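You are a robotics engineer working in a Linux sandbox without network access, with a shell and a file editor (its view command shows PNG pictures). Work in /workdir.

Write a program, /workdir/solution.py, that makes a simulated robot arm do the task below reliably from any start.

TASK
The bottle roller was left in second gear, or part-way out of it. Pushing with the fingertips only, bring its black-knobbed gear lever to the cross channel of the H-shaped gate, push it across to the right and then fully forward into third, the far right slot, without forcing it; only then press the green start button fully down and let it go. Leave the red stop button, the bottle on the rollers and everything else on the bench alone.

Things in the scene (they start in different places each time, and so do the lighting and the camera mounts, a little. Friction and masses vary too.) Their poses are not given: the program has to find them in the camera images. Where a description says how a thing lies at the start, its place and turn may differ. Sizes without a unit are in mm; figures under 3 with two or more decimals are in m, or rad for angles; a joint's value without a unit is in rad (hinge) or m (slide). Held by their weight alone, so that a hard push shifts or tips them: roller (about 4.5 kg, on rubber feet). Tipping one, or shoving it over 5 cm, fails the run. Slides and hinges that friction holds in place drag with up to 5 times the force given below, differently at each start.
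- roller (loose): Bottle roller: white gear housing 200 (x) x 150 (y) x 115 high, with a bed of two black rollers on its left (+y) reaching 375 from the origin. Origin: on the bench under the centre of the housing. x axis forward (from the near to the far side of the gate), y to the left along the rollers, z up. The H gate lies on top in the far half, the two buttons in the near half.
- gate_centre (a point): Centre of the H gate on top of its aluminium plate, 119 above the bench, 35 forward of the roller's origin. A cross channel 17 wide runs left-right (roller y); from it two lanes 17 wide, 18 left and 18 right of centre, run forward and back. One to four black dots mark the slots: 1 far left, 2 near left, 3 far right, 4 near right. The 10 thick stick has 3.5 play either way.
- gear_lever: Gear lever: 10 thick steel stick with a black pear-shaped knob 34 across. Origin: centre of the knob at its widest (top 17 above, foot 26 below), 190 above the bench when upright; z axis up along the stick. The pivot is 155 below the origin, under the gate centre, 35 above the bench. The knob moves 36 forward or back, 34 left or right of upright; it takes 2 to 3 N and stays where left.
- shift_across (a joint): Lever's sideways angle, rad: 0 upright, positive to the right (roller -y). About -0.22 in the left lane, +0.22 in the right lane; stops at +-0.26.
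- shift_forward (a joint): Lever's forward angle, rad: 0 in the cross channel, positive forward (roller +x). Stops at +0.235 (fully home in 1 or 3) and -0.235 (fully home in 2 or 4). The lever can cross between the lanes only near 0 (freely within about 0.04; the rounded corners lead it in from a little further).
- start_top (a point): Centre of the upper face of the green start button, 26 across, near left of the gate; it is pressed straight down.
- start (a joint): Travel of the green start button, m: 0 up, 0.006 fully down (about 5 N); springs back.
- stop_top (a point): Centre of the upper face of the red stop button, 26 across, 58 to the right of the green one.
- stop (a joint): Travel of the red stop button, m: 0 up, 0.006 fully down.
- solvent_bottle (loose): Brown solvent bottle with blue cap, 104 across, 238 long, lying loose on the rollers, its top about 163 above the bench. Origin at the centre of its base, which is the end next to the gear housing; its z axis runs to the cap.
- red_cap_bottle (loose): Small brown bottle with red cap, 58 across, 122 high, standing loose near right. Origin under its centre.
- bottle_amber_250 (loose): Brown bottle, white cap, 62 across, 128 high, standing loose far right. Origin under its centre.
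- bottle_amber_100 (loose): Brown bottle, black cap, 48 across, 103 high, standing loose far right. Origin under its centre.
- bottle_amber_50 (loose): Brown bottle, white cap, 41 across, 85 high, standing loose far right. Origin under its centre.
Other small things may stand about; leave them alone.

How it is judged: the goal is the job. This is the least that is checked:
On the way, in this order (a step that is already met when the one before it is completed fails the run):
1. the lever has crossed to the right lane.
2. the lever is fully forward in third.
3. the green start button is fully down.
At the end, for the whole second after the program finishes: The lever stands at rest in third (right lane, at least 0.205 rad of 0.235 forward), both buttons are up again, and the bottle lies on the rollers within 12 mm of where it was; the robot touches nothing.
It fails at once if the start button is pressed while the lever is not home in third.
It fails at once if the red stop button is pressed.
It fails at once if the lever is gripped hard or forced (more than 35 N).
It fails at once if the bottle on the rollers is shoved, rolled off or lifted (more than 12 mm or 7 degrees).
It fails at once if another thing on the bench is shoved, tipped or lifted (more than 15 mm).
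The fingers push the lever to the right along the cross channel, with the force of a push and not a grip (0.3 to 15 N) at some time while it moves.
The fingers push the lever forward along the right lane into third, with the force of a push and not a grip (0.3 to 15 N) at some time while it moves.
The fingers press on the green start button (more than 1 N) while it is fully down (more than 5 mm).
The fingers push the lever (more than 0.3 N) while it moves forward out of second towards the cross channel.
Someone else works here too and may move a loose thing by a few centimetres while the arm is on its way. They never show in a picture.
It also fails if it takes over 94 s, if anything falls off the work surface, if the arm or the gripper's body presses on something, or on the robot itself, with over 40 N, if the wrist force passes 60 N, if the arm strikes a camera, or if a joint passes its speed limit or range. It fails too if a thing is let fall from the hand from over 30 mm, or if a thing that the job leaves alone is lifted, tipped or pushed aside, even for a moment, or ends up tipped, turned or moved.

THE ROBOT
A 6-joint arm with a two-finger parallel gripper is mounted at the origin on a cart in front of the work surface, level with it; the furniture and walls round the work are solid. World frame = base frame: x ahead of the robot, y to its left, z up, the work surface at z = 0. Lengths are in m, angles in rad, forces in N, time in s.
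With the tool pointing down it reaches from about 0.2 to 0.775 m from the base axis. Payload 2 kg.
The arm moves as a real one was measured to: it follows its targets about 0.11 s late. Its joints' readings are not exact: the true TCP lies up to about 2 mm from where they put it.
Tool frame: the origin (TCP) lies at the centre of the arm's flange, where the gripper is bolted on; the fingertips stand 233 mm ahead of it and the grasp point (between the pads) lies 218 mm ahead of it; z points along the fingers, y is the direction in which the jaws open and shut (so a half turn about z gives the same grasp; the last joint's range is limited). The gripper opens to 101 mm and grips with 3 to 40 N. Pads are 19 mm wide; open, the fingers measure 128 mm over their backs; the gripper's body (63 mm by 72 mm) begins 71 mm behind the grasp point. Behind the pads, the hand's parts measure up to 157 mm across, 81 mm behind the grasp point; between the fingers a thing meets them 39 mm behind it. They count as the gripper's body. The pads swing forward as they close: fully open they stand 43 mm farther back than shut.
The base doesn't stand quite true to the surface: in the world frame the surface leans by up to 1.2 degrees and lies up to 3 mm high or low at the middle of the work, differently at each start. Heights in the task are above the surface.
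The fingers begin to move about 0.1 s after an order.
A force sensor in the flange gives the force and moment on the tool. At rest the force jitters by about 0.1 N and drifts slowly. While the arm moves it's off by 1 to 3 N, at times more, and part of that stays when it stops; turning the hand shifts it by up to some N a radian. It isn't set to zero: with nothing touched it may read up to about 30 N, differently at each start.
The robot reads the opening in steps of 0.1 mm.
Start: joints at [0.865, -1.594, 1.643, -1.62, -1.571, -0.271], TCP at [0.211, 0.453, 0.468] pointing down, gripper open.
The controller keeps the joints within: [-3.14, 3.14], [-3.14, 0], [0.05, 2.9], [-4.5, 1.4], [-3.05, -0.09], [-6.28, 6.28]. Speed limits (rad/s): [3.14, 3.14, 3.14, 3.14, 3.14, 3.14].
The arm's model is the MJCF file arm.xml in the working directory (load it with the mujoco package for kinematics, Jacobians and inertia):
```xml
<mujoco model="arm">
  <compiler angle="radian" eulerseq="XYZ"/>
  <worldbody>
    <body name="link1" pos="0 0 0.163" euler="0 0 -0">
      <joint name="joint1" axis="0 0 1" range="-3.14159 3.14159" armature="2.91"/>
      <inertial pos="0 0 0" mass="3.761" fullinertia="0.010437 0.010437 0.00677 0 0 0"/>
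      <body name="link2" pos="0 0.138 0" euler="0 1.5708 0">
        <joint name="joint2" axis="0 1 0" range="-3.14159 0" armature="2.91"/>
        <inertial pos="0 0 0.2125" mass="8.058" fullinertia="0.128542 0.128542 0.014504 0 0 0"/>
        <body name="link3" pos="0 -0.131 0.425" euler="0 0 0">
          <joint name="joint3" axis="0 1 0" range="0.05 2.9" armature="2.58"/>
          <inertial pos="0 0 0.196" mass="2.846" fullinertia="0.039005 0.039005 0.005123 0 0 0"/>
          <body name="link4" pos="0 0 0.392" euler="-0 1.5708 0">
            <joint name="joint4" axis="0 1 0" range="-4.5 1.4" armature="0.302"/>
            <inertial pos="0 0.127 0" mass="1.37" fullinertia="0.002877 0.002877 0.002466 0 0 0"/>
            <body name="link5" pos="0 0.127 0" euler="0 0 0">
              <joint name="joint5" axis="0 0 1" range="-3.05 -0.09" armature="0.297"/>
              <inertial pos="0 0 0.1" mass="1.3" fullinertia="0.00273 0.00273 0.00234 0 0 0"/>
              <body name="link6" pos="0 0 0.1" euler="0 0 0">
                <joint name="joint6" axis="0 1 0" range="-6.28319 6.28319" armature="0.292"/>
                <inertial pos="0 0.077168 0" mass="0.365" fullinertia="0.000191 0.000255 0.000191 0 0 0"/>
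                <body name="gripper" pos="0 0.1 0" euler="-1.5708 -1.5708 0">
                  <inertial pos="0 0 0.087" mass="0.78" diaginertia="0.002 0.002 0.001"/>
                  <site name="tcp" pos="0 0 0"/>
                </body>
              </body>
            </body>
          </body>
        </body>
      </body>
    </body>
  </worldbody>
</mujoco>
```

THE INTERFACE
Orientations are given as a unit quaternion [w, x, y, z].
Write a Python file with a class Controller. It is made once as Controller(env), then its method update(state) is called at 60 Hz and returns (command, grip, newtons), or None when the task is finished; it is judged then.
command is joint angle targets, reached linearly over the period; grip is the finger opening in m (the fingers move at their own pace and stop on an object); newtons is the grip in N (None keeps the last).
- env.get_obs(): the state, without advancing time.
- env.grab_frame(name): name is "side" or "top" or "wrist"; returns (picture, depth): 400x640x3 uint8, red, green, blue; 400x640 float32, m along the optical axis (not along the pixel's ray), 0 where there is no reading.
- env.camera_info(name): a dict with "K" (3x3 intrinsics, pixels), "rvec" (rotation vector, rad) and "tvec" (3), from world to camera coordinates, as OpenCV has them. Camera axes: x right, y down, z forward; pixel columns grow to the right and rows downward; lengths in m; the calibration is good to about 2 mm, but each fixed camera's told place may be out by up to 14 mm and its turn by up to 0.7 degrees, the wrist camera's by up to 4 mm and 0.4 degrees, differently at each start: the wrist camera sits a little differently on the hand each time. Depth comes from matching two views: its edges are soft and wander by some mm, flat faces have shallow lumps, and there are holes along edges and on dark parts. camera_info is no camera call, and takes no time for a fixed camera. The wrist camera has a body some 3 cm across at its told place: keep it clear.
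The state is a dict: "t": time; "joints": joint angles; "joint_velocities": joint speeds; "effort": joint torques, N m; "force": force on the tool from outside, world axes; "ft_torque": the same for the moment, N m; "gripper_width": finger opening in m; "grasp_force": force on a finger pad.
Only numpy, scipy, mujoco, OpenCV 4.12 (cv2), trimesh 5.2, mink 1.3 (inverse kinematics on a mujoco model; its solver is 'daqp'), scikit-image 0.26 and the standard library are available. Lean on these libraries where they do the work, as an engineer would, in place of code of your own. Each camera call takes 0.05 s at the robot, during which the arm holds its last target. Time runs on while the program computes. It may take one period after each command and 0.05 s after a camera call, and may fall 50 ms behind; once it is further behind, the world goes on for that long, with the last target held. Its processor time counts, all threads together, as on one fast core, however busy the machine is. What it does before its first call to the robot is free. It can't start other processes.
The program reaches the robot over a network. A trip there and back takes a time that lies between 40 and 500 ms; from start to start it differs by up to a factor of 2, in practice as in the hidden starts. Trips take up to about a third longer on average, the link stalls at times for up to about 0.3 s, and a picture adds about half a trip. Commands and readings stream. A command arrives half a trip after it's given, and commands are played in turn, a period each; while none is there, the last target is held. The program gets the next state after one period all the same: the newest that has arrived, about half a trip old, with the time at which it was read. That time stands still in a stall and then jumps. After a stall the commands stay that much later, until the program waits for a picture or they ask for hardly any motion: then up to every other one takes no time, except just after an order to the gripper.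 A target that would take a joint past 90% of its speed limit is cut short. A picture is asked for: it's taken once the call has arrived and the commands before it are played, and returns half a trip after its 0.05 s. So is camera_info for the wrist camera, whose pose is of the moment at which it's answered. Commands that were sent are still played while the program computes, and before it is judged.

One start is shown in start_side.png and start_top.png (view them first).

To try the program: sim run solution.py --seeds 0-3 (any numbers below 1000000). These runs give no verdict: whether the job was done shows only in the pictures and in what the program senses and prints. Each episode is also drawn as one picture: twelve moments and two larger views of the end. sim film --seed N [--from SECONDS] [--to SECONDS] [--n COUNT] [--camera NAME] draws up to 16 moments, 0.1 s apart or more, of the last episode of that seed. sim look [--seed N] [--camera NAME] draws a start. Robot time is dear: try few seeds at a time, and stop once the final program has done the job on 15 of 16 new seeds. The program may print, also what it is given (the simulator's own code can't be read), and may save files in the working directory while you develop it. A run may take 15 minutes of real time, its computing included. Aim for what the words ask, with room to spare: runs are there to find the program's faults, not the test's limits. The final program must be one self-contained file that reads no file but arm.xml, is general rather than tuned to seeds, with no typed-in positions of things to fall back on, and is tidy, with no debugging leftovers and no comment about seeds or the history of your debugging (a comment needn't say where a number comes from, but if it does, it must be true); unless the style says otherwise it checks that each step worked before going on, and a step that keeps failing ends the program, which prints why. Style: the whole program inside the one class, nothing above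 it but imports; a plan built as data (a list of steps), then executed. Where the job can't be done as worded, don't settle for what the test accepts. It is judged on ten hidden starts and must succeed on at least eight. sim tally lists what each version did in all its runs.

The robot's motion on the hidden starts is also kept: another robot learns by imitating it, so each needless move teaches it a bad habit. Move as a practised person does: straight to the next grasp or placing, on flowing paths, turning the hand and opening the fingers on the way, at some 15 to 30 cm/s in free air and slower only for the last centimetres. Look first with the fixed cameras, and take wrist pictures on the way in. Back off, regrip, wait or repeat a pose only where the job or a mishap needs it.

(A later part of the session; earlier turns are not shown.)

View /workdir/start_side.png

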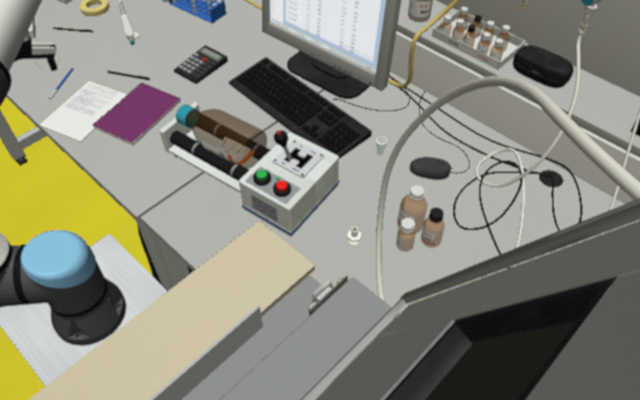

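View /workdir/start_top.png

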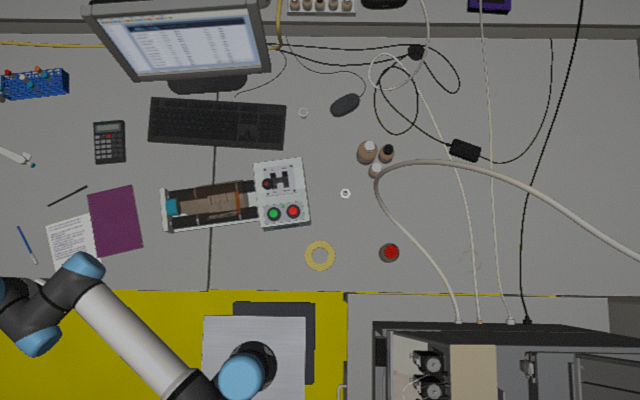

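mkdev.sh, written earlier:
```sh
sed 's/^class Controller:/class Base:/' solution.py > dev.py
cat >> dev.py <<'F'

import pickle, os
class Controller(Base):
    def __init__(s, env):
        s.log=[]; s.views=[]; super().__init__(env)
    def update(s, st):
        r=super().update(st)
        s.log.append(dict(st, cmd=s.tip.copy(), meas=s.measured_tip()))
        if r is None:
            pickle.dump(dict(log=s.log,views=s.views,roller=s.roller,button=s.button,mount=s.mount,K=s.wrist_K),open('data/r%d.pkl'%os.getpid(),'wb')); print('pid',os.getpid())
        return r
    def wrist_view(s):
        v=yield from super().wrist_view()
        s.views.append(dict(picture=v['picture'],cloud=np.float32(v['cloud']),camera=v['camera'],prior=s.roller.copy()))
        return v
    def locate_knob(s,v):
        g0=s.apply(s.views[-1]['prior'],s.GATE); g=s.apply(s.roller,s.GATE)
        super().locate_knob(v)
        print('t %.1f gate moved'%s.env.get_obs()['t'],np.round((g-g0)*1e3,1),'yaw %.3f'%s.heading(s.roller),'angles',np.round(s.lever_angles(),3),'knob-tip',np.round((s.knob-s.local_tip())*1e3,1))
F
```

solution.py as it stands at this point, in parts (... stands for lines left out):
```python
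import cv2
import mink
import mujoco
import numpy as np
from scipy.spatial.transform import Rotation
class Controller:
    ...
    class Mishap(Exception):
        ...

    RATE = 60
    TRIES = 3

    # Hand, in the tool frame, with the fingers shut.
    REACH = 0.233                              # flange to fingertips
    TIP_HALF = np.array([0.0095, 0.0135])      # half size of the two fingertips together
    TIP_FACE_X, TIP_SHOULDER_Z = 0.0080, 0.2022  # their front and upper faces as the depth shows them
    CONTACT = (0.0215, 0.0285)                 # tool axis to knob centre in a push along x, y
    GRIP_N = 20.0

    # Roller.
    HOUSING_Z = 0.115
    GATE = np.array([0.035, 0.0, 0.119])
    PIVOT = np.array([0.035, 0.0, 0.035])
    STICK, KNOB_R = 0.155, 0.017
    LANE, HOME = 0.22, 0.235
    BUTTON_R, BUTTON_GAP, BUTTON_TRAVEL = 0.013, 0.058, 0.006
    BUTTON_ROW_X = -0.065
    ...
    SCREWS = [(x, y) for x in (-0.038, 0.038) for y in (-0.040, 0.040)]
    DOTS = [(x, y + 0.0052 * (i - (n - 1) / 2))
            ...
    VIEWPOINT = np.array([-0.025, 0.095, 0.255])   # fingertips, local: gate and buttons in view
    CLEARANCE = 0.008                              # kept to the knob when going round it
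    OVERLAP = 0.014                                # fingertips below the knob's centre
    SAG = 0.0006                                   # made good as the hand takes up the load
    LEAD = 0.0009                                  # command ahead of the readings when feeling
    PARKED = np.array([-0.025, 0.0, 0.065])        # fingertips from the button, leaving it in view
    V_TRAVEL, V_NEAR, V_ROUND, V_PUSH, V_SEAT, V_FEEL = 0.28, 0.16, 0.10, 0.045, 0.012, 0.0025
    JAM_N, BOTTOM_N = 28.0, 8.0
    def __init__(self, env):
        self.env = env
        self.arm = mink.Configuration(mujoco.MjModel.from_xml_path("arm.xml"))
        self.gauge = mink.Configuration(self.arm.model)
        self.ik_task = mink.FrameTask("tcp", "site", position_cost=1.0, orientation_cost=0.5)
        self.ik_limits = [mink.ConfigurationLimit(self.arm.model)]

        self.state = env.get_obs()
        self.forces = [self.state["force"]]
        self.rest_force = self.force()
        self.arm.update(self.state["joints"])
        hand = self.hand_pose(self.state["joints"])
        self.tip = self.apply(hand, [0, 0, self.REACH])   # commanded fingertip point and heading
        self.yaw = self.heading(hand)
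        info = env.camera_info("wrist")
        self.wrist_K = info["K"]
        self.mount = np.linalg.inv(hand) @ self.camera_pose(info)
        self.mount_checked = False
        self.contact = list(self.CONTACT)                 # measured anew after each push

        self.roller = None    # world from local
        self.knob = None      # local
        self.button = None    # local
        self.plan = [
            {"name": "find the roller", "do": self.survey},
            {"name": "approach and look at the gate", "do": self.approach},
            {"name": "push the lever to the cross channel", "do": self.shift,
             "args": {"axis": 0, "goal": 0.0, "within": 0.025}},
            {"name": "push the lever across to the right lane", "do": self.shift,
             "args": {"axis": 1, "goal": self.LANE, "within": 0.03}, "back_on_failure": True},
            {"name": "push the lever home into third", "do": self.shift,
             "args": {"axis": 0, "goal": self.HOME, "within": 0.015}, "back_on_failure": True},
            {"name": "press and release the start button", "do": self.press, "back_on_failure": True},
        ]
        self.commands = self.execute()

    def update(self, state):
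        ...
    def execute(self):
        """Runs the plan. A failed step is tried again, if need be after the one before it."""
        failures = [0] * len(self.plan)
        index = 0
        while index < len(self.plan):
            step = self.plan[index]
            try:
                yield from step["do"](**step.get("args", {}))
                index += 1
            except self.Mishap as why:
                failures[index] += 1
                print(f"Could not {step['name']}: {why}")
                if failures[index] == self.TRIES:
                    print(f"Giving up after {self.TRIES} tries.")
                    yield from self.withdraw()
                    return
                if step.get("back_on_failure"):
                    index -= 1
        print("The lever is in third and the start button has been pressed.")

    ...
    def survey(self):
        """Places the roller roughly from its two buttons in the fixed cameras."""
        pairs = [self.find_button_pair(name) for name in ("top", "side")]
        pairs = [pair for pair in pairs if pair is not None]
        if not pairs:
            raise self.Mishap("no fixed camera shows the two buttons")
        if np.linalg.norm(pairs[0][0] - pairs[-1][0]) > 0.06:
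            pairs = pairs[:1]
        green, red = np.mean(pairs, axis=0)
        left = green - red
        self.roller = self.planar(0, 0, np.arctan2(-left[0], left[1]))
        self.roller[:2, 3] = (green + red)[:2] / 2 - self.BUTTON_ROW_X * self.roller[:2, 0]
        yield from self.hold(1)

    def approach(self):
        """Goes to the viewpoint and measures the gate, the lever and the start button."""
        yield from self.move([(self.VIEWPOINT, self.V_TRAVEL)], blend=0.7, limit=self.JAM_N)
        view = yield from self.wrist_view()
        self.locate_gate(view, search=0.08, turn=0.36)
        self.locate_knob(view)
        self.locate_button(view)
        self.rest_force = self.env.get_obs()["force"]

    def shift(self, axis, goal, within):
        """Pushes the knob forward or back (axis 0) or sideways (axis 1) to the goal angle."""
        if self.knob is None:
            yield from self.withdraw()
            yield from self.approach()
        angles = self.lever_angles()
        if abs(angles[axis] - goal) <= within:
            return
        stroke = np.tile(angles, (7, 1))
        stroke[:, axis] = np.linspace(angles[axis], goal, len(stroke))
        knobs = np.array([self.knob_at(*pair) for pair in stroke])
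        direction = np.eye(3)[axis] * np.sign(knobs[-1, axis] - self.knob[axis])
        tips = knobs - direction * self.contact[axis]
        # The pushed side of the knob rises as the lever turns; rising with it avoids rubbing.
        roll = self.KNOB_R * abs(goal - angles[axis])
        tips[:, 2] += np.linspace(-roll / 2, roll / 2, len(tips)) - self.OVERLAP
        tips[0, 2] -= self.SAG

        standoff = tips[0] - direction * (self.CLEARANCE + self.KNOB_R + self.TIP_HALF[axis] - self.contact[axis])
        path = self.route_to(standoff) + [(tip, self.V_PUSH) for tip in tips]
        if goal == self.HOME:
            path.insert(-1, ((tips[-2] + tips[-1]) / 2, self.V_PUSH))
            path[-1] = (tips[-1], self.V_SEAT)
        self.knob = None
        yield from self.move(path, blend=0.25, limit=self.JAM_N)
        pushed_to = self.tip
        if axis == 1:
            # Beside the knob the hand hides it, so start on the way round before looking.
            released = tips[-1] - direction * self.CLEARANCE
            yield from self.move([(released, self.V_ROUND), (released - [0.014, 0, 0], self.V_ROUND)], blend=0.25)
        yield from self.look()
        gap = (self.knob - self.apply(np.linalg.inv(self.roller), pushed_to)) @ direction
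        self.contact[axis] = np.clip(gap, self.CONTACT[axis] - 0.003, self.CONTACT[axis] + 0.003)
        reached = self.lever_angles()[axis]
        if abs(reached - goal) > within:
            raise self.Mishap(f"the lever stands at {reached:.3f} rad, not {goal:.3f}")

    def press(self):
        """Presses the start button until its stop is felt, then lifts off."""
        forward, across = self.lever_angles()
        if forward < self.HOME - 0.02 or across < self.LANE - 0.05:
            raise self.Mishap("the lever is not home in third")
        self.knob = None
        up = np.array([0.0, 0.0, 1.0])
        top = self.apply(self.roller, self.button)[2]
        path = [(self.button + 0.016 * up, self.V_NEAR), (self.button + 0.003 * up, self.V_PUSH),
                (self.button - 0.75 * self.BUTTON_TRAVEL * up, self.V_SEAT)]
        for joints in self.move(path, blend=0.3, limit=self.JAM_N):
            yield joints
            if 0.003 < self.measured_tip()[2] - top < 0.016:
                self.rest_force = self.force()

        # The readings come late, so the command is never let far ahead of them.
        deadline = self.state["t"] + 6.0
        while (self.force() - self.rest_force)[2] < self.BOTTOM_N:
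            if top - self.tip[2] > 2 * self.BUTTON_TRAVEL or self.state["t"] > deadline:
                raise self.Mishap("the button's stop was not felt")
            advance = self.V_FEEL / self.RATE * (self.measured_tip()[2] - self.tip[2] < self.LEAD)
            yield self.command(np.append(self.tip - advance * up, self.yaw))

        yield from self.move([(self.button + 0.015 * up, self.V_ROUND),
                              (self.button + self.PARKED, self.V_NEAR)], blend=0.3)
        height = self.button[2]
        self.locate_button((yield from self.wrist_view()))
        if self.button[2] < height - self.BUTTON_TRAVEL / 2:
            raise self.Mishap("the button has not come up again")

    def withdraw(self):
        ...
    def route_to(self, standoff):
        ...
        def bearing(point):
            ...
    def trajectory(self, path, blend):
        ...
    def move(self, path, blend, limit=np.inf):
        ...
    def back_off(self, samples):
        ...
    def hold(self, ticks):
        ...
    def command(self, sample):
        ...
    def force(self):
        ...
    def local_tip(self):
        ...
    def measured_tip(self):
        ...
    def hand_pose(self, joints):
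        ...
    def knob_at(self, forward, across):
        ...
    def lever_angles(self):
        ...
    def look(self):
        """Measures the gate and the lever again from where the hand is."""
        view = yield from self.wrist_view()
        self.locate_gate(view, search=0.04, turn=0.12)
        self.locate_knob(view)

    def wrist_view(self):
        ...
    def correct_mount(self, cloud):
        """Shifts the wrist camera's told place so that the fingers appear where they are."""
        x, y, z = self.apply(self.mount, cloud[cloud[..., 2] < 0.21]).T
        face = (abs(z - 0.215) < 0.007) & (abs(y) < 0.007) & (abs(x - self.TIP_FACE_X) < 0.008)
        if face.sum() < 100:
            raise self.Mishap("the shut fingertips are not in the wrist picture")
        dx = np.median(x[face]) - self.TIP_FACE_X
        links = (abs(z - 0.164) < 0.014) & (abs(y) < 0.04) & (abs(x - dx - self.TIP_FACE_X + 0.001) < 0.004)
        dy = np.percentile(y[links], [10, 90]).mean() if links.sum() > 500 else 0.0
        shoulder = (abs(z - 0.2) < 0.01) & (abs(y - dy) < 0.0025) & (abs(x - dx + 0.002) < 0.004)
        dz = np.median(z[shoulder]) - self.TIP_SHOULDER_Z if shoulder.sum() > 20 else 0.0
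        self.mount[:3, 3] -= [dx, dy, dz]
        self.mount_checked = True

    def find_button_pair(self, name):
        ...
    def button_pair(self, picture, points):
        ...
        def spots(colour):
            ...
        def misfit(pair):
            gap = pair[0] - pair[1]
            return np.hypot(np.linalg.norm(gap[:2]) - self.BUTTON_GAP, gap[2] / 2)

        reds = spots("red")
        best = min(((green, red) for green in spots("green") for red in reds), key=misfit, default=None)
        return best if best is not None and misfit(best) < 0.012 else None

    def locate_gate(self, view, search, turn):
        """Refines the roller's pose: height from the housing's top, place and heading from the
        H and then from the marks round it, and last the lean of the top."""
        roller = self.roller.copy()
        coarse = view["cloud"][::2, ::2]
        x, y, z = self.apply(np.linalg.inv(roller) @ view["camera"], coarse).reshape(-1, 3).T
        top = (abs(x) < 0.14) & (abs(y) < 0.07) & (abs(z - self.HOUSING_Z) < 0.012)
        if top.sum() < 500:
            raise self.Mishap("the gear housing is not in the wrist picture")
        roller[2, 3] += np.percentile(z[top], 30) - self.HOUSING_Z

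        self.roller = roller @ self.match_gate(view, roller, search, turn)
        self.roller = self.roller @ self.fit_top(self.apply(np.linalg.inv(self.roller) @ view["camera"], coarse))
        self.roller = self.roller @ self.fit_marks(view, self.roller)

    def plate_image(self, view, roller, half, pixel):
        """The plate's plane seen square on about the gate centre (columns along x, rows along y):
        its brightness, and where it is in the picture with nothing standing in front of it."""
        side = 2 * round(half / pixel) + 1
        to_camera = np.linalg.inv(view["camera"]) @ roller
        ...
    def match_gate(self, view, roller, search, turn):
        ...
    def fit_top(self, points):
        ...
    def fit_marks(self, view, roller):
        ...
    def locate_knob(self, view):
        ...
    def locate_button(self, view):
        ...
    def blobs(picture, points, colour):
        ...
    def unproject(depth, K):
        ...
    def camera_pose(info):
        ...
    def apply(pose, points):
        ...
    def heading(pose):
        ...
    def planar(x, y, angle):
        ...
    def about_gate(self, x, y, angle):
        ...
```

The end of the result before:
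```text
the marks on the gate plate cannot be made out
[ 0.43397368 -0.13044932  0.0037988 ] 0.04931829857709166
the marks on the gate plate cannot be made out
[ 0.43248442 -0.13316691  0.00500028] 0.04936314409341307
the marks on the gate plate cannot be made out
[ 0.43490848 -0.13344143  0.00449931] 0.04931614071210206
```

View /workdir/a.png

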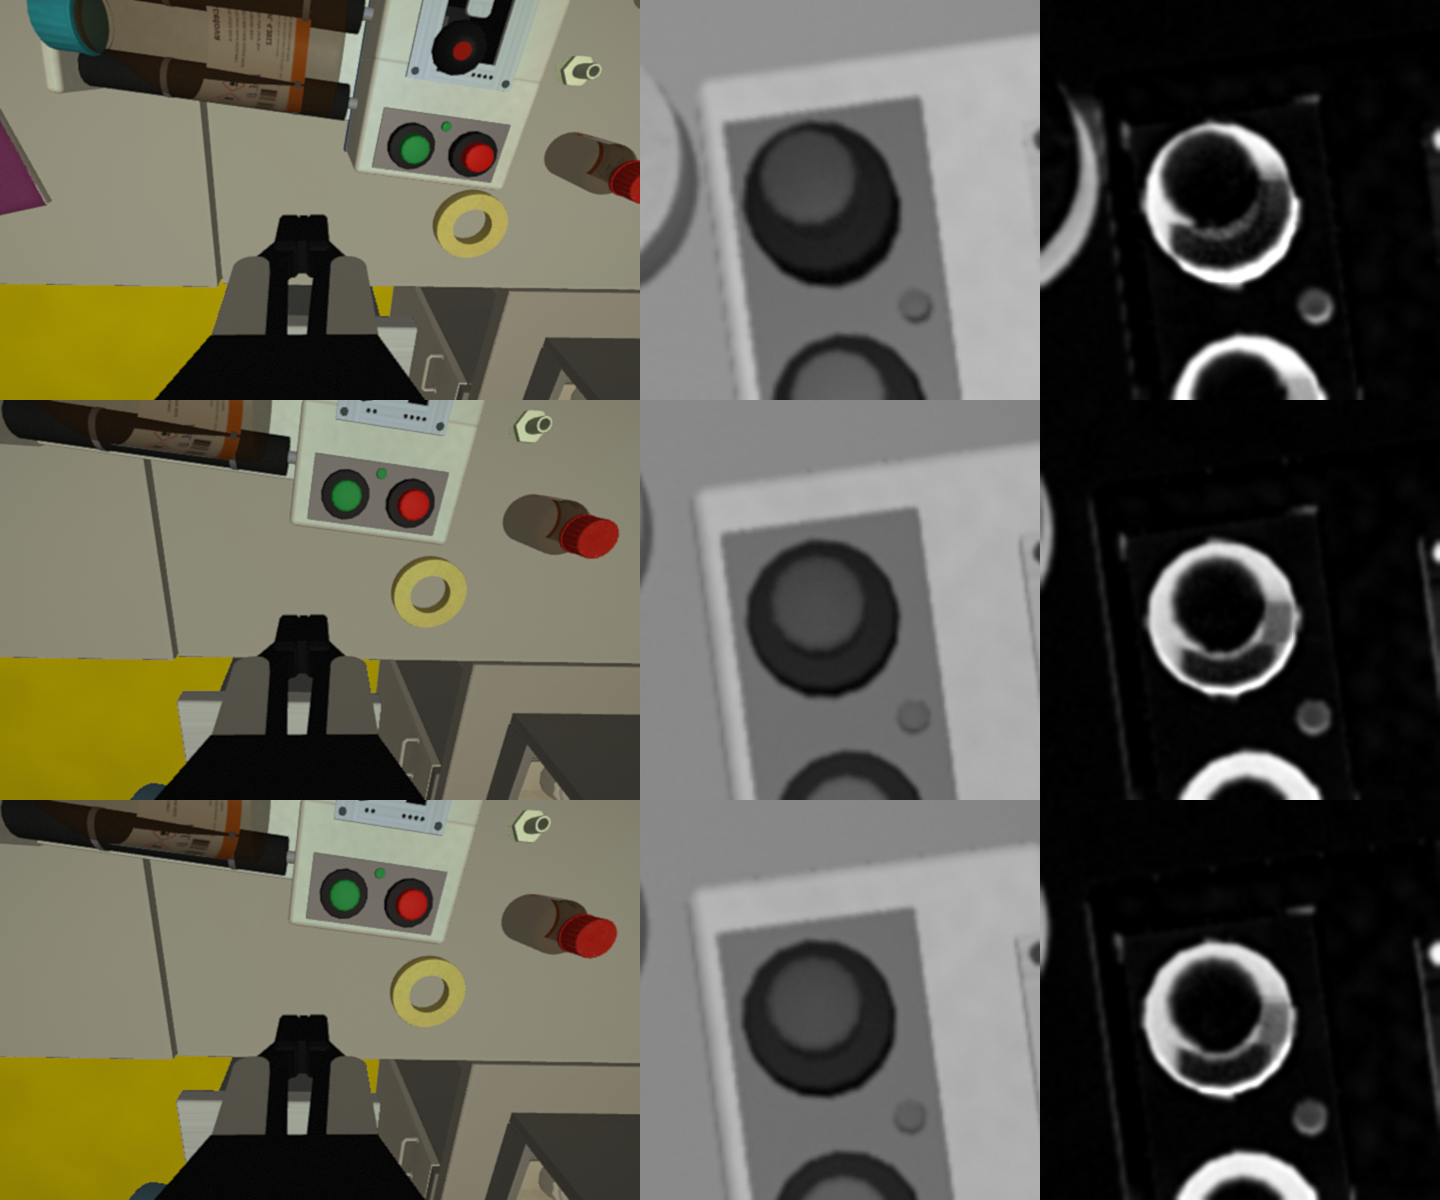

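```bash
cd /workdir; python - <<'E'
s=open('solution.py').read()
def rep(a,b):
    global s
    assert s.count(a)==1,a
    s=s.replace(a,b)
rep('''        green, red = np.mean(pairs, axis=0)
        left = green - red
        self.roller = self.planar(0, 0, np.arctan2(-left[0], left[1]))
        self.roller[:2, 3] = (green + red)[:2] / 2 - self.BUTTON_ROW_X * self.roller[:2, 0]
''','''        self.place_by_buttons(*np.mean(pairs, axis=0))
''')
rep('''        self.locate_gate(view, search=0.08, turn=0.36)
''','''        # The roller may have been moved since the fixed cameras saw it.
        pair = self.button_pair(view["picture"], self.apply(view["camera"], view["cloud"]))
        if pair is not None:
            self.place_by_buttons(*pair)
        try:
            self.locate_gate(view, search=0.06 if pair is None else 0.03, turn=0.3)
        except self.Mishap:
            if pair is None:
                yield from self.survey()
            raise
''')
rep('''    def locate_gate(''','''    def place_by_buttons(self, green, red):
        left = green - red
        self.roller = self.planar(0, 0, np.arctan2(-left[0], left[1]))
        self.roller[:2, 3] = (green + red)[:2] / 2 - self.BUTTON_ROW_X * self.roller[:2, 0]

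    def locate_gate(''')
rep('''        """Refines the roller's pose: height from the housing's top, place and heading from the
        H and then from the marks round it, and last the lean of the top."""''','''        """Refines the roller's pose: rough place and heading from the H, height and lean from
        the housing's top, and exact place and heading from the marks round the H."""''')
rep('''        self.roller = roller @ self.match_gate(view, roller, search, turn)
        self.roller = self.roller @ self.fit_top(self.apply(np.linalg.inv(self.roller) @ view["camera"], coarse))
        self.roller = self.roller @ self.fit_marks(view, self.roller)
''','''        roller = roller @ self.match_gate(view, roller, search, turn)
        roller = roller @ self.fit_top(self.apply(np.linalg.inv(roller) @ view["camera"], coarse))
        self.roller = roller @ self.fit_marks(view, roller)
''')
rep('''        self.locate_knob(view)
        self.locate_button(view)
''','''        self.locate_button(view)
        self.locate_knob(view)
''')
rep('''        if self.knob is None:
''','''        if self.knob is None:    # lost track of it in a mishap
''')
open('solution.py','w').write(s)
E
sh mkdev.sh
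cat > mk.sh <<'X'
sed 's/^class Controller(Base):/class Dev(Base):/' dev.py > $1; cat >> $1 <<E
class Controller(Dev):
    first=True
    def survey(s):
        yield from super().survey()
        if s.first: s.roller=s.roller@s.planar($2); s.contact=[$3]; s.first=False
E
X
sh mk.sh f1.py "-0.05,0.02,0.15" "0.015,0.0285"; sh mk.sh f2.py "0.035,-0.065,0.0" "0.0215,0.0285"
sim run f1.py --seeds 10; sim run f2.py --seeds 12
python - <<'E'
import pickle,glob,numpy as np,cv2
from solution import Controller as C
rng=np.random.default_rng(0);n=0;bad=0
for f in glob.glob('data/r*'):
    d=pickle.load(open(f,'rb'));c=C.__new__(C);c.wrist_K=d['K']
    if len(d['views'])<4:continue
    for i,v in enumerate(d['views'][:4]):
        res=[]
        for k in range(5):
            w=dict(v);p=v['picture'].astype(np.float32)
            p=[p,p*.55,p*1.35,cv2.GaussianBlur(p,(0,0),1.0)+rng.normal(0,4,p.shape),p*.75+55][k];w['picture']=np.uint8(np.clip(p,0,255))
            c.roller=d['roller']@c.planar(*rng.uniform(-1,1,3)*[.015,.015,.06]);n+=1
            try:
                c.locate_gate(w,.04,.12);c.locate_knob(w);res.append(c.lever_angles())
                if i==0:c.locate_button(w)
            except c.Mishap as e:print(f,i,k,e)
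        if res and np.ptp(res,axis=0).max()>.005:print(f,i,np.ptp(res,axis=0))
print(n)
E
```

```text
seed 10: ran (21.57 s)
  peaks (forces smoothed over 0.04 s; joint_speed as a share of its limit): {'wrist_N': 15.79, 'joint_speed': 0.23}
  printed:
    t 3.4 gate moved [ 53.7 -37.6   1.4] yaw -0.085 angles [-0.146 -0.223] knob-tip [108.5 -86.7 -65.5]
    t 6.3 gate moved [-1.5 -2.1  0.9] yaw -0.086 angles [ 0.054 -0.223] knob-tip [22.  -2.3 13.5]
    Could not push the lever to the cross channel: the lever stands at 0.054 rad, not 0.000
    t 8.6 gate moved [-1.2 -0.9 -0.1] yaw -0.085 angles [-0.021 -0.223] knob-tip [-26.3  -0.9  13.3]
    t 12.2 gate moved [-0.5  1.1  0. ] yaw -0.085 angles [-0.023  0.228] knob-tip [ 13.1 -36.6  10. ]
    t 14.7 gate moved [-0.1 -0.5  0.4] yaw -0.084 angles [0.218 0.224] knob-tip [21.8 -0.1 12.9]
    Could not push the lever home into third: the lever stands at 0.218 rad, not 0.235
    t 15.4 gate moved [-0.2 -0.1 -0. ] yaw -0.085 angles [0.235 0.224] knob-tip [21.7 -0.1 13.8]
    The lever is in third and the start button has been pressed.
    pid 1643
seed 10 drawn, picture: /workdir/pics/film_25_10.png
1 run
seed 12: ran (20.01 s)
  peaks (forces smoothed over 0.04 s; joint_speed as a share of its limit): {'wrist_N': 16.23, 'joint_speed': 0.21}
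  printed:
    Could not approach and look at the gate: the green button is not in full view
    t 5.2 gate moved [ 0.8  0.7 -0.5] yaw -0.194 angles [-0.221 -0.208] knob-tip [ 26.7 -62.8 -72.6]
    t 7.8 gate moved [-0.9 -0.9  0.6] yaw -0.194 angles [ 0.012 -0.209] knob-tip [22.6 -1.  12.7]
    t 11.3 gate moved [-1.1  0.1  0.1] yaw -0.194 angles [0.012 0.214] knob-tip [ 13.  -35.8  10.7]
    t 13.7 gate moved [-0.2 -0.1  0.3] yaw -0.193 angles [0.235 0.215] knob-tip [22.4 -0.2 12.4]
    The lever is in third and the start button has been pressed.
    pid 1662
seed 12 drawn, picture: /workdir/pics/film_26_12.png
1 run
data/r1662.pkl 0 0 the green button is not in full view
data/r1662.pkl 0 1 the green button is not in full view
data/r1662.pkl 0 2 the green button is not in full view
data/r1662.pkl 0 3 the green button is not in full view
data/r1662.pkl 0 4 the green button is not in full view
300
```

```bash
cd /workdir; python - <<'E'
s=open('solution.py').read()
def rep(a,b):
    global s
    assert s.count(a)==1,a
    s=s.replace(a,b)
rep('''    TIP_FACE_X, TIP_SHOULDER_Z = 0.0080, 0.2022  # their front and upper faces as the depth shows them
    CONTACT = (0.0215, 0.0285) ''','''    TIP_SHOULDER_Z = 0.2022                    # upper end of the pads
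    CONTACT = (0.0232, 0.0282) ''')
a=s.index('        face = (abs(z - 0.215)');b=s.index('        dz = np.median(z[shoulder])')
s=s[:a]+'''        x = x - self.TIP_HALF[0]    # from the fingertips' front face
        face = (abs(z - 0.215) < 0.007) & (abs(y) < 0.007) & (abs(x) < 0.009)
        if face.sum() < 100:
            raise self.Mishap("the shut fingertips are not in the wrist picture")
        dx = np.median(x[face])
        links = (abs(z - 0.164) < 0.014) & (abs(y) < 0.04) & (abs(x - dx + 0.001) < 0.004)
        dy = np.percentile(y[links], [10, 90]).mean() if links.sum() > 500 else 0.0
        shoulder = (abs(z - 0.2) < 0.01) & (abs(y - dy) < 0.0025) & (abs(x - dx + 0.01) < 0.004)
'''+s[b:]
rep('''                yield from step["do"](**step.get("args", {}))
''','''                result = yield from step["do"](**step.get("args", {}))
                print(f"Done: {step['name']}" + (f" ({result})" if result else ""))
''')
rep('''        print("The lever is in third and the start button has been pressed.")
''','')
rep('''        reached = self.lever_angles()[axis]
        if abs(reached - goal) > within:
            raise self.Mishap(f"the lever stands at {reached:.3f} rad, not {goal:.3f}")
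''','''        angles = self.lever_angles()
        if abs(angles[axis] - goal) > within:
            raise self.Mishap(f"the lever stands at {angles[axis]:.3f} rad, not {goal:.3f}")
        return f"forward {angles[0]:.3f} rad, across {angles[1]:.3f} rad"
''')
rep('''        if abs(angles[axis] - goal) <= within:
            return
''','''        if abs(angles[axis] - goal) <= within:
            return "it is there already"
''')
rep('''
        yield from self.move([(self.button + 0.015 * up''','''        depth = top - self.measured_tip()[2]

        yield from self.move([(self.button + 0.015 * up''')
rep('''come up again")
''','''come up again")
        return f"stop felt {depth * 1000:.1f} mm below its top"
''')
rep('''        standoff = tips[0] - direction * (self.CLEARANCE + self.KNOB_R + self.TIP_HALF[axis] - self.contact[axis])
''','''        standoff = tips[0].copy()
        standoff[axis] = self.knob[axis] - direction[axis] * (self.KNOB_R + self.CLEARANCE + self.TIP_HALF[axis])
''')
rep('''        if goal == self.HOME:
''','''        if goal == self.HOME:    # meet the end stop gently
''')
rep('''        self.knob = None      # local
''','''        self.knob = None      # local; None while it is not known for sure
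''')
rep('''    # lost track of it in a mishap''','')
rep('''        self.knob = None
        up =''','''        self.knob = None    # any further try must look at the lever first
        up =''')
open('solution.py','w').write(s)
E
sed -n 1,215p solution.py; sim run solution.py --seeds 100-107
```

```text
import cv2
import mink
import mujoco
import numpy as np
from scipy.spatial.transform import Rotation


class Controller:
    """Shifts the bottle roller from second into third and presses its start button.

    The shut fingertips are used as one flat pusher. The fixed cameras give the roller's rough
    place; the wrist camera gives the gate, the lever and the button, and checks every push.
    Lengths are in m. "Local" points are in the roller's frame: x forward, y left, z up.
    """

    class Mishap(Exception):
        """A step did not work; the message says why."""

    RATE = 60
    TRIES = 3

    # Hand, in the tool frame, with the fingers shut.
    REACH = 0.233                              # flange to fingertips
    TIP_HALF = np.array([0.0095, 0.0135])      # half size of the two fingertips together
    TIP_SHOULDER_Z = 0.2022                    # upper end of the pads
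    CONTACT = (0.0232, 0.0282)                 # tool axis to knob centre in a push along x, y
    GRIP_N = 20.0

    # Roller.
    HOUSING_Z = 0.115
    GATE = np.array([0.035, 0.0, 0.119])
    PIVOT = np.array([0.035, 0.0, 0.035])
    STICK, KNOB_R = 0.155, 0.017
    LANE, HOME = 0.22, 0.235
    BUTTON_R, BUTTON_GAP, BUTTON_TRAVEL = 0.013, 0.058, 0.006
    BUTTON_ROW_X = -0.065
    # The gate plate's screws and gear dots, from the gate centre.
    SCREWS = [(x, y) for x in (-0.038, 0.038) for y in (-0.040, 0.040)]
    DOTS = [(x, y + 0.0052 * (i - (n - 1) / 2))
            for n, x, y in ((1, 0.0345, 0.018), (2, -0.0345, 0.018),
                            (3, 0.0345, -0.018), (4, -0.0345, -0.018)) for i in range(n)]

    # Motion.
    VIEWPOINT = np.array([-0.025, 0.095, 0.255])   # fingertips, local: gate and buttons in view
    CLEARANCE = 0.008                              # kept to the knob when going round it
    OVERLAP = 0.014                                # fingertips below the knob's centre
    SAG = 0.0006                                   # made good as the hand takes up the load
    LEAD = 0.0009                                  # command ahead of the readings when feeling
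    PARKED = np.array([-0.025, 0.0, 0.065])        # fingertips from the button, leaving it in view
    V_TRAVEL, V_NEAR, V_ROUND, V_PUSH, V_SEAT, V_FEEL = 0.28, 0.16, 0.10, 0.045, 0.012, 0.0025
    JAM_N, BOTTOM_N = 28.0, 8.0

    def __init__(self, env):
        self.env = env
        self.arm = mink.Configuration(mujoco.MjModel.from_xml_path("arm.xml"))
        self.gauge = mink.Configuration(self.arm.model)
        self.ik_task = mink.FrameTask("tcp", "site", position_cost=1.0, orientation_cost=0.5)
        self.ik_limits = [mink.ConfigurationLimit(self.arm.model)]

        self.state = env.get_obs()
        self.forces = [self.state["force"]]
        self.rest_force = self.force()
        self.arm.update(self.state["joints"])
        hand = self.hand_pose(self.state["joints"])
        self.tip = self.apply(hand, [0, 0, self.REACH])   # commanded fingertip point and heading
        self.yaw = self.heading(hand)
        info = env.camera_info("wrist")
        self.wrist_K = info["K"]
        self.mount = np.linalg.inv(hand) @ self.camera_pose(info)
        self.mount_checked = False
        self.contact = list(self.CONTACT)                 # measured anew after each push

        self.roller = None    # world from local
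        self.knob = None      # local; None while it is not known for sure
        self.button = None    # local
        self.plan = [
            {"name": "find the roller", "do": self.survey},
            {"name": "approach and look at the gate", "do": self.approach},
            {"name": "push the lever to the cross channel", "do": self.shift,
             "args": {"axis": 0, "goal": 0.0, "within": 0.025}},
            {"name": "push the lever across to the right lane", "do": self.shift,
             "args": {"axis": 1, "goal": self.LANE, "within": 0.03}, "back_on_failure": True},
            {"name": "push the lever home into third", "do": self.shift,
             "args": {"axis": 0, "goal": self.HOME, "within": 0.015}, "back_on_failure": True},
            {"name": "press and release the start button", "do": self.press, "back_on_failure": True},
        ]
        self.commands = self.execute()

    def update(self, state):
        self.state = state
        self.forces = self.forces[-5:] + [state["force"]]
        joints = next(self.commands, None)
        return None if joints is None else (joints, 0.0, self.GRIP_N)

    def execute(self):
        """Runs the plan. A failed step is tried again, if need be after the one before it."""
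        failures = [0] * len(self.plan)
        index = 0
        while index < len(self.plan):
            step = self.plan[index]
            try:
                result = yield from step["do"](**step.get("args", {}))
                print(f"Done: {step['name']}" + (f" ({result})" if result else ""))
                index += 1
            except self.Mishap as why:
                failures[index] += 1
                print(f"Could not {step['name']}: {why}")
                if failures[index] == self.TRIES:
                    print(f"Giving up after {self.TRIES} tries.")
                    yield from self.withdraw()
                    return
                if step.get("back_on_failure"):
                    index -= 1

    # ---------------------------------------------------------------- steps

    def survey(self):
        """Places the roller roughly from its two buttons in the fixed cameras."""
        pairs = [self.find_button_pair(name) for name in ("top", "side")]
        pairs = [pair for pair in pairs if pair is not None]
        if not pairs:
            raise self.Mishap("no fixed camera shows the two buttons")
        if np.linalg.norm(pairs[0][0] - pairs[-1][0]) > 0.06:
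            pairs = pairs[:1]
        self.place_by_buttons(*np.mean(pairs, axis=0))
        yield from self.hold(1)

    def approach(self):
        """Goes to the viewpoint and measures the gate, the lever and the start button."""
        yield from self.move([(self.VIEWPOINT, self.V_TRAVEL)], blend=0.7, limit=self.JAM_N)
        view = yield from self.wrist_view()
        # The roller may have been moved since the fixed cameras saw it.
        pair = self.button_pair(view["picture"], self.apply(view["camera"], view["cloud"]))
        if pair is not None:
            self.place_by_buttons(*pair)
        try:
            self.locate_gate(view, search=0.06 if pair is None else 0.03, turn=0.3)
        except self.Mishap:
            if pair is None:
                yield from self.survey()
            raise
        self.locate_button(view)
        self.locate_knob(view)
        self.rest_force = self.env.get_obs()["force"]

    def shift(self, axis, goal, within):
        """Pushes the knob forward or back (axis 0) or sideways (axis 1) to the goal angle."""
        if self.knob is None:
            yield from self.withdraw()
            yield from self.approach()
        angles = self.lever_angles()
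        if abs(angles[axis] - goal) <= within:
            return "it is there already"
        stroke = np.tile(angles, (7, 1))
        stroke[:, axis] = np.linspace(angles[axis], goal, len(stroke))
        knobs = np.array([self.knob_at(*pair) for pair in stroke])
        direction = np.eye(3)[axis] * np.sign(knobs[-1, axis] - self.knob[axis])
        tips = knobs - direction * self.contact[axis]
        # The pushed side of the knob rises as the lever turns; rising with it avoids rubbing.
        roll = self.KNOB_R * abs(goal - angles[axis])
        tips[:, 2] += np.linspace(-roll / 2, roll / 2, len(tips)) - self.OVERLAP
        tips[0, 2] -= self.SAG

        standoff = tips[0].copy()
        standoff[axis] = self.knob[axis] - direction[axis] * (self.KNOB_R + self.CLEARANCE + self.TIP_HALF[axis])
        path = self.route_to(standoff) + [(tip, self.V_PUSH) for tip in tips]
        if goal == self.HOME:    # meet the end stop gently
            path.insert(-1, ((tips[-2] + tips[-1]) / 2, self.V_PUSH))
            path[-1] = (tips[-1], self.V_SEAT)
        self.knob = None
        yield from self.move(path, blend=0.25, limit=self.JAM_N)
        pushed_to = self.tip
        if axis == 1:
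            # Beside the knob the hand hides it, so start on the way round before looking.
            released = tips[-1] - direction * self.CLEARANCE
            yield from self.move([(released, self.V_ROUND), (released - [0.014, 0, 0], self.V_ROUND)], blend=0.25)
        yield from self.look()
        gap = (self.knob - self.apply(np.linalg.inv(self.roller), pushed_to)) @ direction
        self.contact[axis] = np.clip(gap, self.CONTACT[axis] - 0.003, self.CONTACT[axis] + 0.003)
        angles = self.lever_angles()
        if abs(angles[axis] - goal) > within:
            raise self.Mishap(f"the lever stands at {angles[axis]:.3f} rad, not {goal:.3f}")
        return f"forward {angles[0]:.3f} rad, across {angles[1]:.3f} rad"

    def press(self):
        """Presses the start button until its stop is felt, then lifts off."""
        forward, across = self.lever_angles()
        if forward < self.HOME - 0.02 or across < self.LANE - 0.05:
            raise self.Mishap("the lever is not home in third")
        self.knob = None    # any further try must look at the lever first
        up = np.array([0.0, 0.0, 1.0])
        top = self.apply(self.roller, self.button)[2]
        path = [(self.button + 0.016 * up, self.V_NEAR), (self.button + 0.003 * up, self.V_PUSH),
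                (self.button - 0.75 * self.BUTTON_TRAVEL * up, self.V_SEAT)]
        for joints in self.move(path, blend=0.3, limit=self.JAM_N):
            yield joints
            if 0.003 < self.measured_tip()[2] - top < 0.016:
                self.rest_force = self.force()

        # The readings come late, so the command is never let far ahead of them.
        deadline = self.state["t"] + 6.0
        while (self.force() - self.rest_force)[2] < self.BOTTOM_N:
            if top - self.tip[2] > 2 * self.BUTTON_TRAVEL or self.state["t"] > deadline:
                raise self.Mishap("the button's stop was not felt")
            advance = self.V_FEEL / self.RATE * (self.measured_tip()[2] - self.tip[2] < self.LEAD)
            yield self.command(np.append(self.tip - advance * up, self.yaw))
        depth = top - self.measured_tip()[2]

        yield from self.move([(self.button + 0.015 * up, self.V_ROUND),
                              (self.button + self.PARKED, self.V_NEAR)], blend=0.3)
        height = self.button[2]
        self.locate_button((yield from self.wrist_view()))
        if self.button[2] < height - self.BUTTON_TRAVEL / 2:
            raise self.Mishap("the button has not come up again")
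        return f"stop felt {depth * 1000:.1f} mm below its top"
seed 100: ran (19.08 s)
  peaks (forces smoothed over 0.04 s; joint_speed as a share of its limit): {'wrist_N': 15.03, 'joint_speed': 0.23}
  printed:
    Done: find the roller
    Done: approach and look at the gate
    Done: push the lever to the cross channel (forward 0.011 rad, across -0.214 rad)
    Done: push the lever across to the right lane (forward 0.013 rad, across 0.223 rad)
    Done: push the lever home into third (forward 0.234 rad, across 0.220 rad)
    Done: press and release the start button (stop felt 6.4 mm below its top)
seed 101: ran (18.95 s)
  peaks (forces smoothed over 0.04 s; joint_speed as a share of its limit): {'wrist_N': 16.16, 'joint_speed': 0.23}
  printed:
    Done: find the roller
    Done: approach and look at the gate
    Done: push the lever to the cross channel (forward -0.003 rad, across -0.207 rad)
    Done: push the lever across to the right lane (forward -0.000 rad, across 0.218 rad)
    Done: push the lever home into third (forward 0.233 rad, across 0.217 rad)
    Done: press and release the start button (stop felt 6.4 mm below its top)
seed 102: ran (17.73 s)
  peaks (forces smoothed over 0.04 s; joint_speed as a share of its limit): {'wrist_N': 16.11, 'joint_speed': 0.21}
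  printed:
    Done: find the roller
    Done: approach and look at the gate
    Done: push the lever to the cross channel (forward 0.013 rad, across -0.206 rad)
    Done: push the lever across to the right lane (forward 0.016 rad, across 0.216 rad)
    Done: push the lever home into third (forward 0.236 rad, across 0.217 rad)
    Done: press and release the start button (stop felt 6.6 mm below its top)
seed 103: ran (18.9 s)
  peaks (forces smoothed over 0.04 s; joint_speed as a share of its limit): {'wrist_N': 15.04, 'joint_speed': 0.2}
  printed:
    Done: find the roller
    Done: approach and look at the gate
    Done: push the lever to the cross channel (forward -0.003 rad, across -0.215 rad)
    Done: push the lever across to the right lane (forward -0.000 rad, across 0.218 rad)
    Done: push the lever home into third (forward 0.235 rad, across 0.218 rad)
    Done: press and release the start button (stop felt 7.2 mm below its top)
seed 104: ran (17.94 s)
  peaks (forces smoothed over 0.04 s; joint_speed as a share of its limit): {'wrist_N': 16.6, 'joint_speed': 0.21}
  printed:
    Done: find the roller
    Done: approach and look at the gate
    Done: push the lever to the cross channel (forward 0.013 rad, across -0.216 rad)
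    Done: push the lever across to the right lane (forward 0.014 rad, across 0.223 rad)
    Done: push the lever home into third (forward 0.235 rad, across 0.223 rad)
    Done: press and release the start button (stop felt 6.5 mm below its top)
seed 105: ran (18.19 s)
  peaks (forces smoothed over 0.04 s; joint_speed as a share of its limit): {'wrist_N': 15.61, 'joint_speed': 0.21}
  printed:
    Done: find the roller
    Done: approach and look at the gate
    Done: push the lever to the cross channel (forward 0.011 rad, across -0.218 rad)
    Done: push the lever across to the right lane (forward 0.012 rad, across 0.222 rad)
    Done: push the lever home into third (forward 0.236 rad, across 0.221 rad)
    Done: press and release the start button (stop felt 6.5 mm below its top)
seed 106: ran (18.65 s)
  peaks (forces smoothed over 0.04 s; joint_speed as a share of its limit): {'wrist_N': 15.86, 'joint_speed': 0.21}
  printed:
    Done: find the roller
    Done: approach and look at the gate
    Done: push the lever to the cross channel (forward 0.007 rad, across -0.227 rad)
    Done: push the lever across to the right lane (forward 0.007 rad, across 0.225 rad)
    Done: push the lever home into third (forward 0.235 rad, across 0.220 rad)
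    Done: press and release the start button (stop felt 6.9 mm below its top)
seed 107: ran (19.07 s)
  peaks (forces smoothed over 0.04 s; joint_speed as a share of its limit): {'wrist_N': 15.76, 'joint_speed': 0.22}
  printed:
    Done: find the roller
    Done: approach and look at the gate
    Done: push the lever to the cross channel (forward 0.012 rad, across -0.231 rad)
    Done: push the lever across to the right lane (forward 0.013 rad, across 0.216 rad)
    Done: push the lever home into third (forward 0.236 rad, across 0.217 rad)
    Done: press and release the start button (stop felt 6.5 mm below its top)
seed 100 drawn, picture: /workdir/pics/film_34_100.png
seed 101 drawn, picture: /workdir/pics/film_34_101.png
seed 102 drawn, picture: /workdir/pics/film_34_102.png
seed 103 drawn, picture: /workdir/pics/film_34_103.png
seed 104 drawn, picture: /workdir/pics/film_34_104.png
seed 105 drawn, picture: /workdir/pics/film_34_105.png
seed 106 drawn, picture: /workdir/pics/film_34_106.png
seed 107 drawn, picture: /workdir/pics/film_34_107.png
8 run
```

```bash
cd /workdir; sim run solution.py --seeds 108-115 | grep -v -e "find the roller$" -e "Done: approach" -e drawn; sim tally; python - <<'E'
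import cv2,glob,numpy as np
T=[];W=[]
for s in range(100,116):
    a=cv2.imread(sorted(glob.glob('pics/film_*_%d.png'%s))[-1])
    T.append(np.hstack([cv2.resize(a[50:200,60:240],(200,200)),cv2.resize(a[500:650,960:1140],(200,200)),a[820:1020,780:980]]))
T+= [np.zeros_like(T[0])]*2
cv2.imwrite('a.png',np.vstack([np.hstack(T[i*3:i*3+3]) for i in range(6)]))
E
```

View /workdir/a.png

```text
seed 108: ran (18.96 s)
  peaks (forces smoothed over 0.04 s; joint_speed as a share of its limit): {'wrist_N': 14.08, 'joint_speed': 0.23}
  printed:
    Done: push the lever to the cross channel (forward -0.000 rad, across -0.222 rad)
    Done: push the lever across to the right lane (forward 0.001 rad, across 0.220 rad)
    Done: push the lever home into third (forward 0.234 rad, across 0.216 rad)
    Done: press and release the start button (stop felt 6.8 mm below its top)
seed 109: ran (17.81 s)
  peaks (forces smoothed over 0.04 s; joint_speed as a share of its limit): {'wrist_N': 14.62, 'joint_speed': 0.21}
  printed:
    Done: push the lever to the cross channel (forward -0.003 rad, across -0.219 rad)
    Done: push the lever across to the right lane (forward -0.002 rad, across 0.220 rad)
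    Done: push the lever home into third (forward 0.233 rad, across 0.220 rad)
    Done: press and release the start button (stop felt 5.8 mm below its top)
seed 110: ran (18.07 s)
  peaks (forces smoothed over 0.04 s; joint_speed as a share of its limit): {'wrist_N': 15.16, 'joint_speed': 0.24}
  printed:
    Done: push the lever to the cross channel (forward 0.002 rad, across -0.233 rad)
    Done: push the lever across to the right lane (forward 0.004 rad, across 0.219 rad)
    Done: push the lever home into third (forward 0.232 rad, across 0.219 rad)
    Done: press and release the start button (stop felt 6.1 mm below its top)
seed 111: ran (18.72 s)
  peaks (forces smoothed over 0.04 s; joint_speed as a share of its limit): {'wrist_N': 12.32, 'joint_speed': 0.22}
  printed:
    Done: push the lever to the cross channel (forward -0.000 rad, across -0.228 rad)
    Done: push the lever across to the right lane (forward 0.003 rad, across 0.216 rad)
    Done: push the lever home into third (forward 0.230 rad, across 0.217 rad)
    Done: press and release the start button (stop felt 6.5 mm below its top)
seed 112: ran (18.84 s)
  peaks (forces smoothed over 0.04 s; joint_speed as a share of its limit): {'wrist_N': 15.94, 'joint_speed': 0.21}
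  printed:
    Done: push the lever to the cross channel (forward 0.013 rad, across -0.228 rad)
    Done: push the lever across to the right lane (forward 0.014 rad, across 0.219 rad)
    Done: push the lever home into third (forward 0.235 rad, across 0.219 rad)
    Done: press and release the start button (stop felt 6.2 mm below its top)
seed 113: ran (19.73 s)
  peaks (forces smoothed over 0.04 s; joint_speed as a share of its limit): {'wrist_N': 13.12, 'joint_speed': 0.22}
  printed:
    Done: push the lever to the cross channel (forward 0.005 rad, across -0.234 rad)
    Done: push the lever across to the right lane (forward 0.006 rad, across 0.225 rad)
    Done: push the lever home into third (forward 0.235 rad, across 0.221 rad)
    Done: press and release the start button (stop felt 5.8 mm below its top)
seed 114: ran (19.61 s, 0.05 s of it while the program computed)
  peaks (forces smoothed over 0.04 s; joint_speed as a share of its limit): {'wrist_N': 12.92, 'joint_speed': 0.22}
  printed:
    Done: push the lever to the cross channel (forward 0.018 rad, across -0.209 rad)
    Done: push the lever across to the right lane (forward 0.020 rad, across 0.220 rad)
    Done: push the lever home into third (forward 0.235 rad, across 0.221 rad)
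    Done: press and release the start button (stop felt 6.5 mm below its top)
seed 115: ran (18.51 s)
  peaks (forces smoothed over 0.04 s; joint_speed as a share of its limit): {'wrist_N': 13.78, 'joint_speed': 0.23}
  printed:
    Done: push the lever to the cross channel (forward 0.009 rad, across -0.230 rad)
    Done: push the lever across to the right lane (forward 0.011 rad, across 0.218 rad)
    Done: push the lever home into third (forward 0.236 rad, across 0.218 rad)
    Done: press and release the start button (stop felt 5.9 mm below its top)
8 run
version 1, probe.py: 6 runs, on seeds 0-5; peak wrist force 0 N, highest fall 0 mm, largest shift of a thing to be left alone 1 mm
version 2, probe2.py: 4 runs, on seeds 0-3; peak wrist force 1 N, highest fall 0 mm, largest shift of a thing to be left alone 0 mm
version 3, dev.py: 4 runs, on seeds 0-3; peak wrist force 15 N, highest fall 0 mm, largest shift of a thing to be left alone 0 mm
version 4, dev.py: 2 runs, on seeds 1-2; peak wrist force 16 N, highest fall 0 mm, largest shift of a thing to be left alone 0 mm
version 5, dev.py: 6 runs, on seeds 4-9; peak wrist force 20 N, highest fall 0 mm, largest shift of a thing to be left alone 0 mm
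version 6, f1.py: 1 runs, on seeds 10; peak wrist force 1 N, highest fall 0 mm, largest shift of a thing to be left alone 0 mm
version 7, f2.py: 1 runs, on seeds 11; peak wrist force 16 N, highest fall 0 mm, largest shift of a thing to be left alone 0 mm
version 8, f1.py: 1 runs, on seeds 10; peak wrist force 16 N, highest fall 0 mm, largest shift of a thing to be left alone 0 mm
version 9, f2.py: 1 runs, on seeds 12; peak wrist force 16 N, highest fall 0 mm, largest shift of a thing to be left alone 0 mm
version 10, solution.py as it stands: 16 runs, on seeds 100-115; peak wrist force 17 N, highest fall 0 mm, largest shift of a thing to be left alone 0 mm
```

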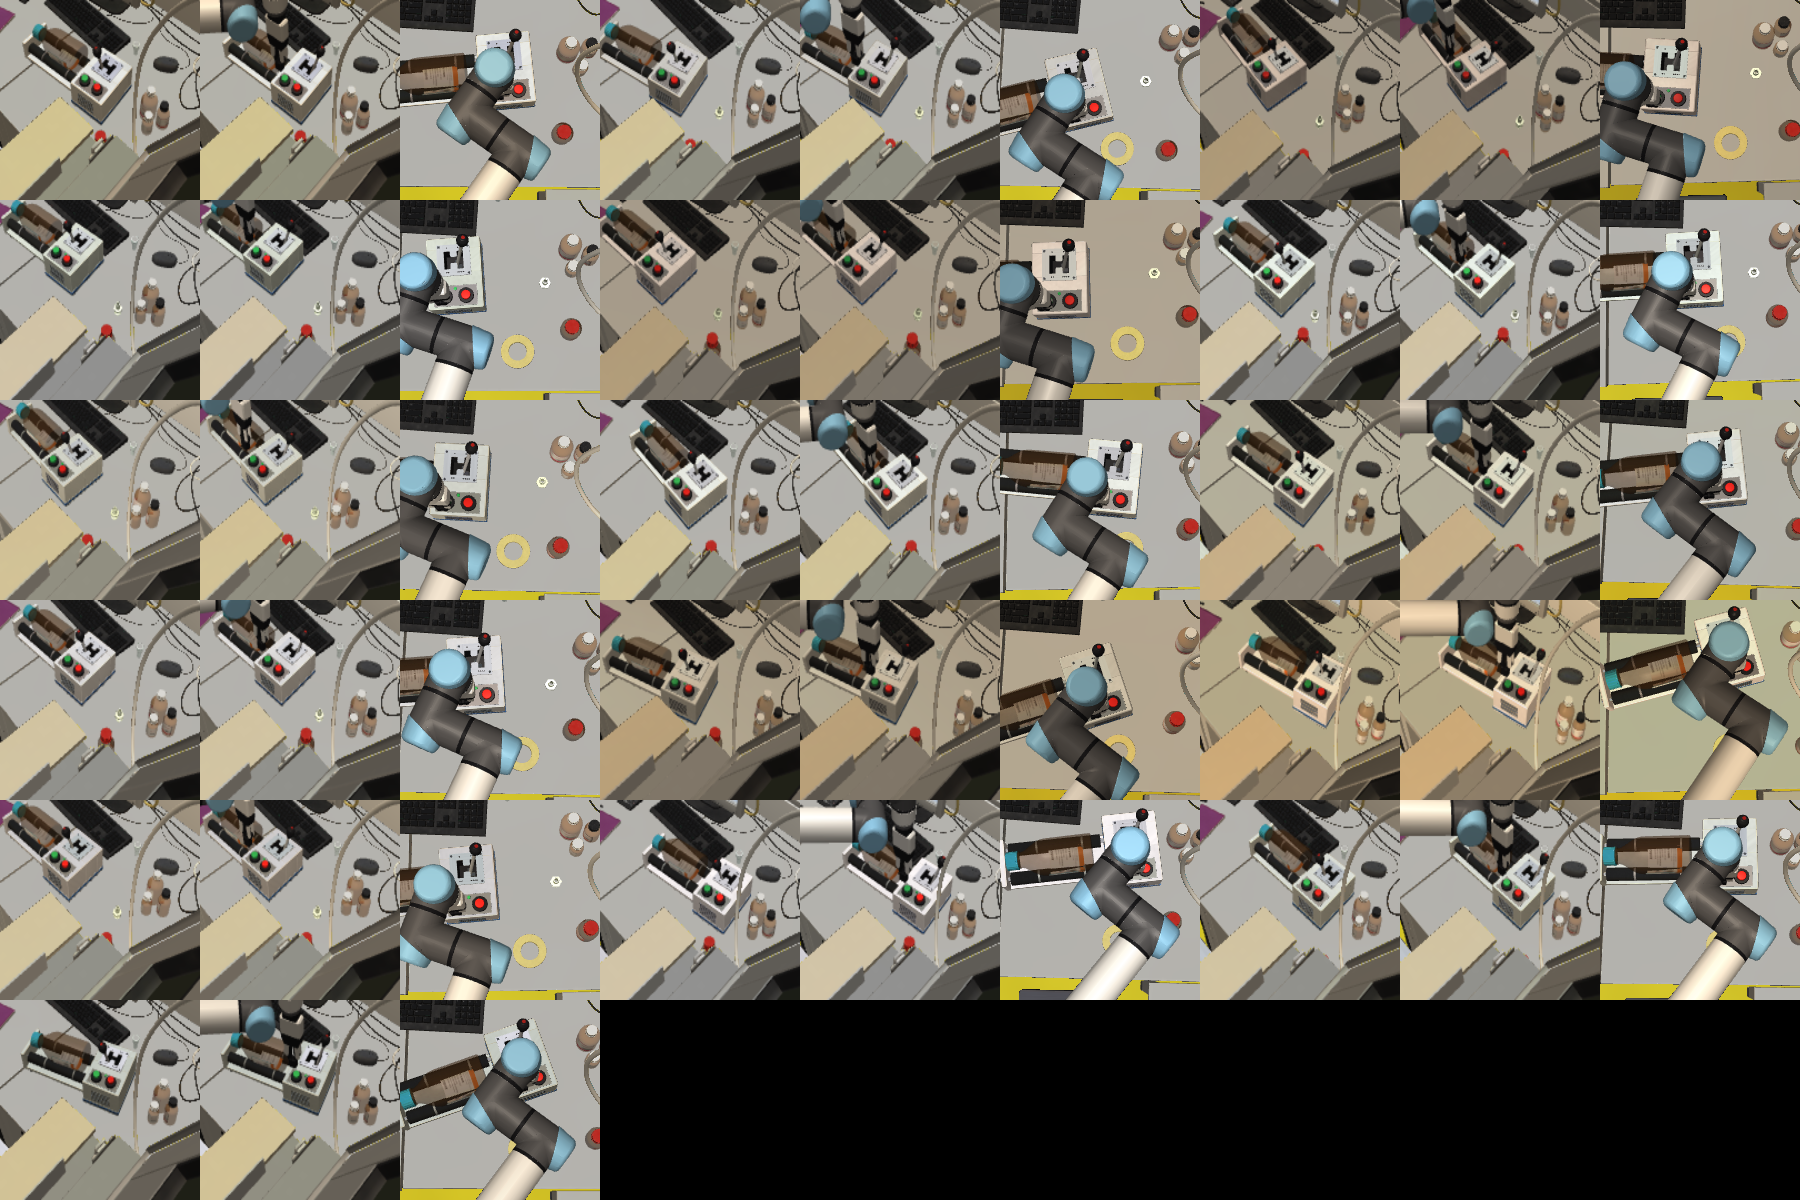

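```bash
cd /workdir; rm -rf data __pycache__ probe*.py v*.py off.py pl.py dbg.py dev.py f1.py f2.py mk*.sh out.txt a.png b.png c.png; ls; sim tally | tail -1
```

```text
arm.xml
pics
solution.py
start_side.png
start_top.png
version 10, solution.py as it stands: 16 runs, on seeds 100-115; peak wrist force 17 N, highest fall 0 mm, largest shift of a thing to be left alone 0 mm
```

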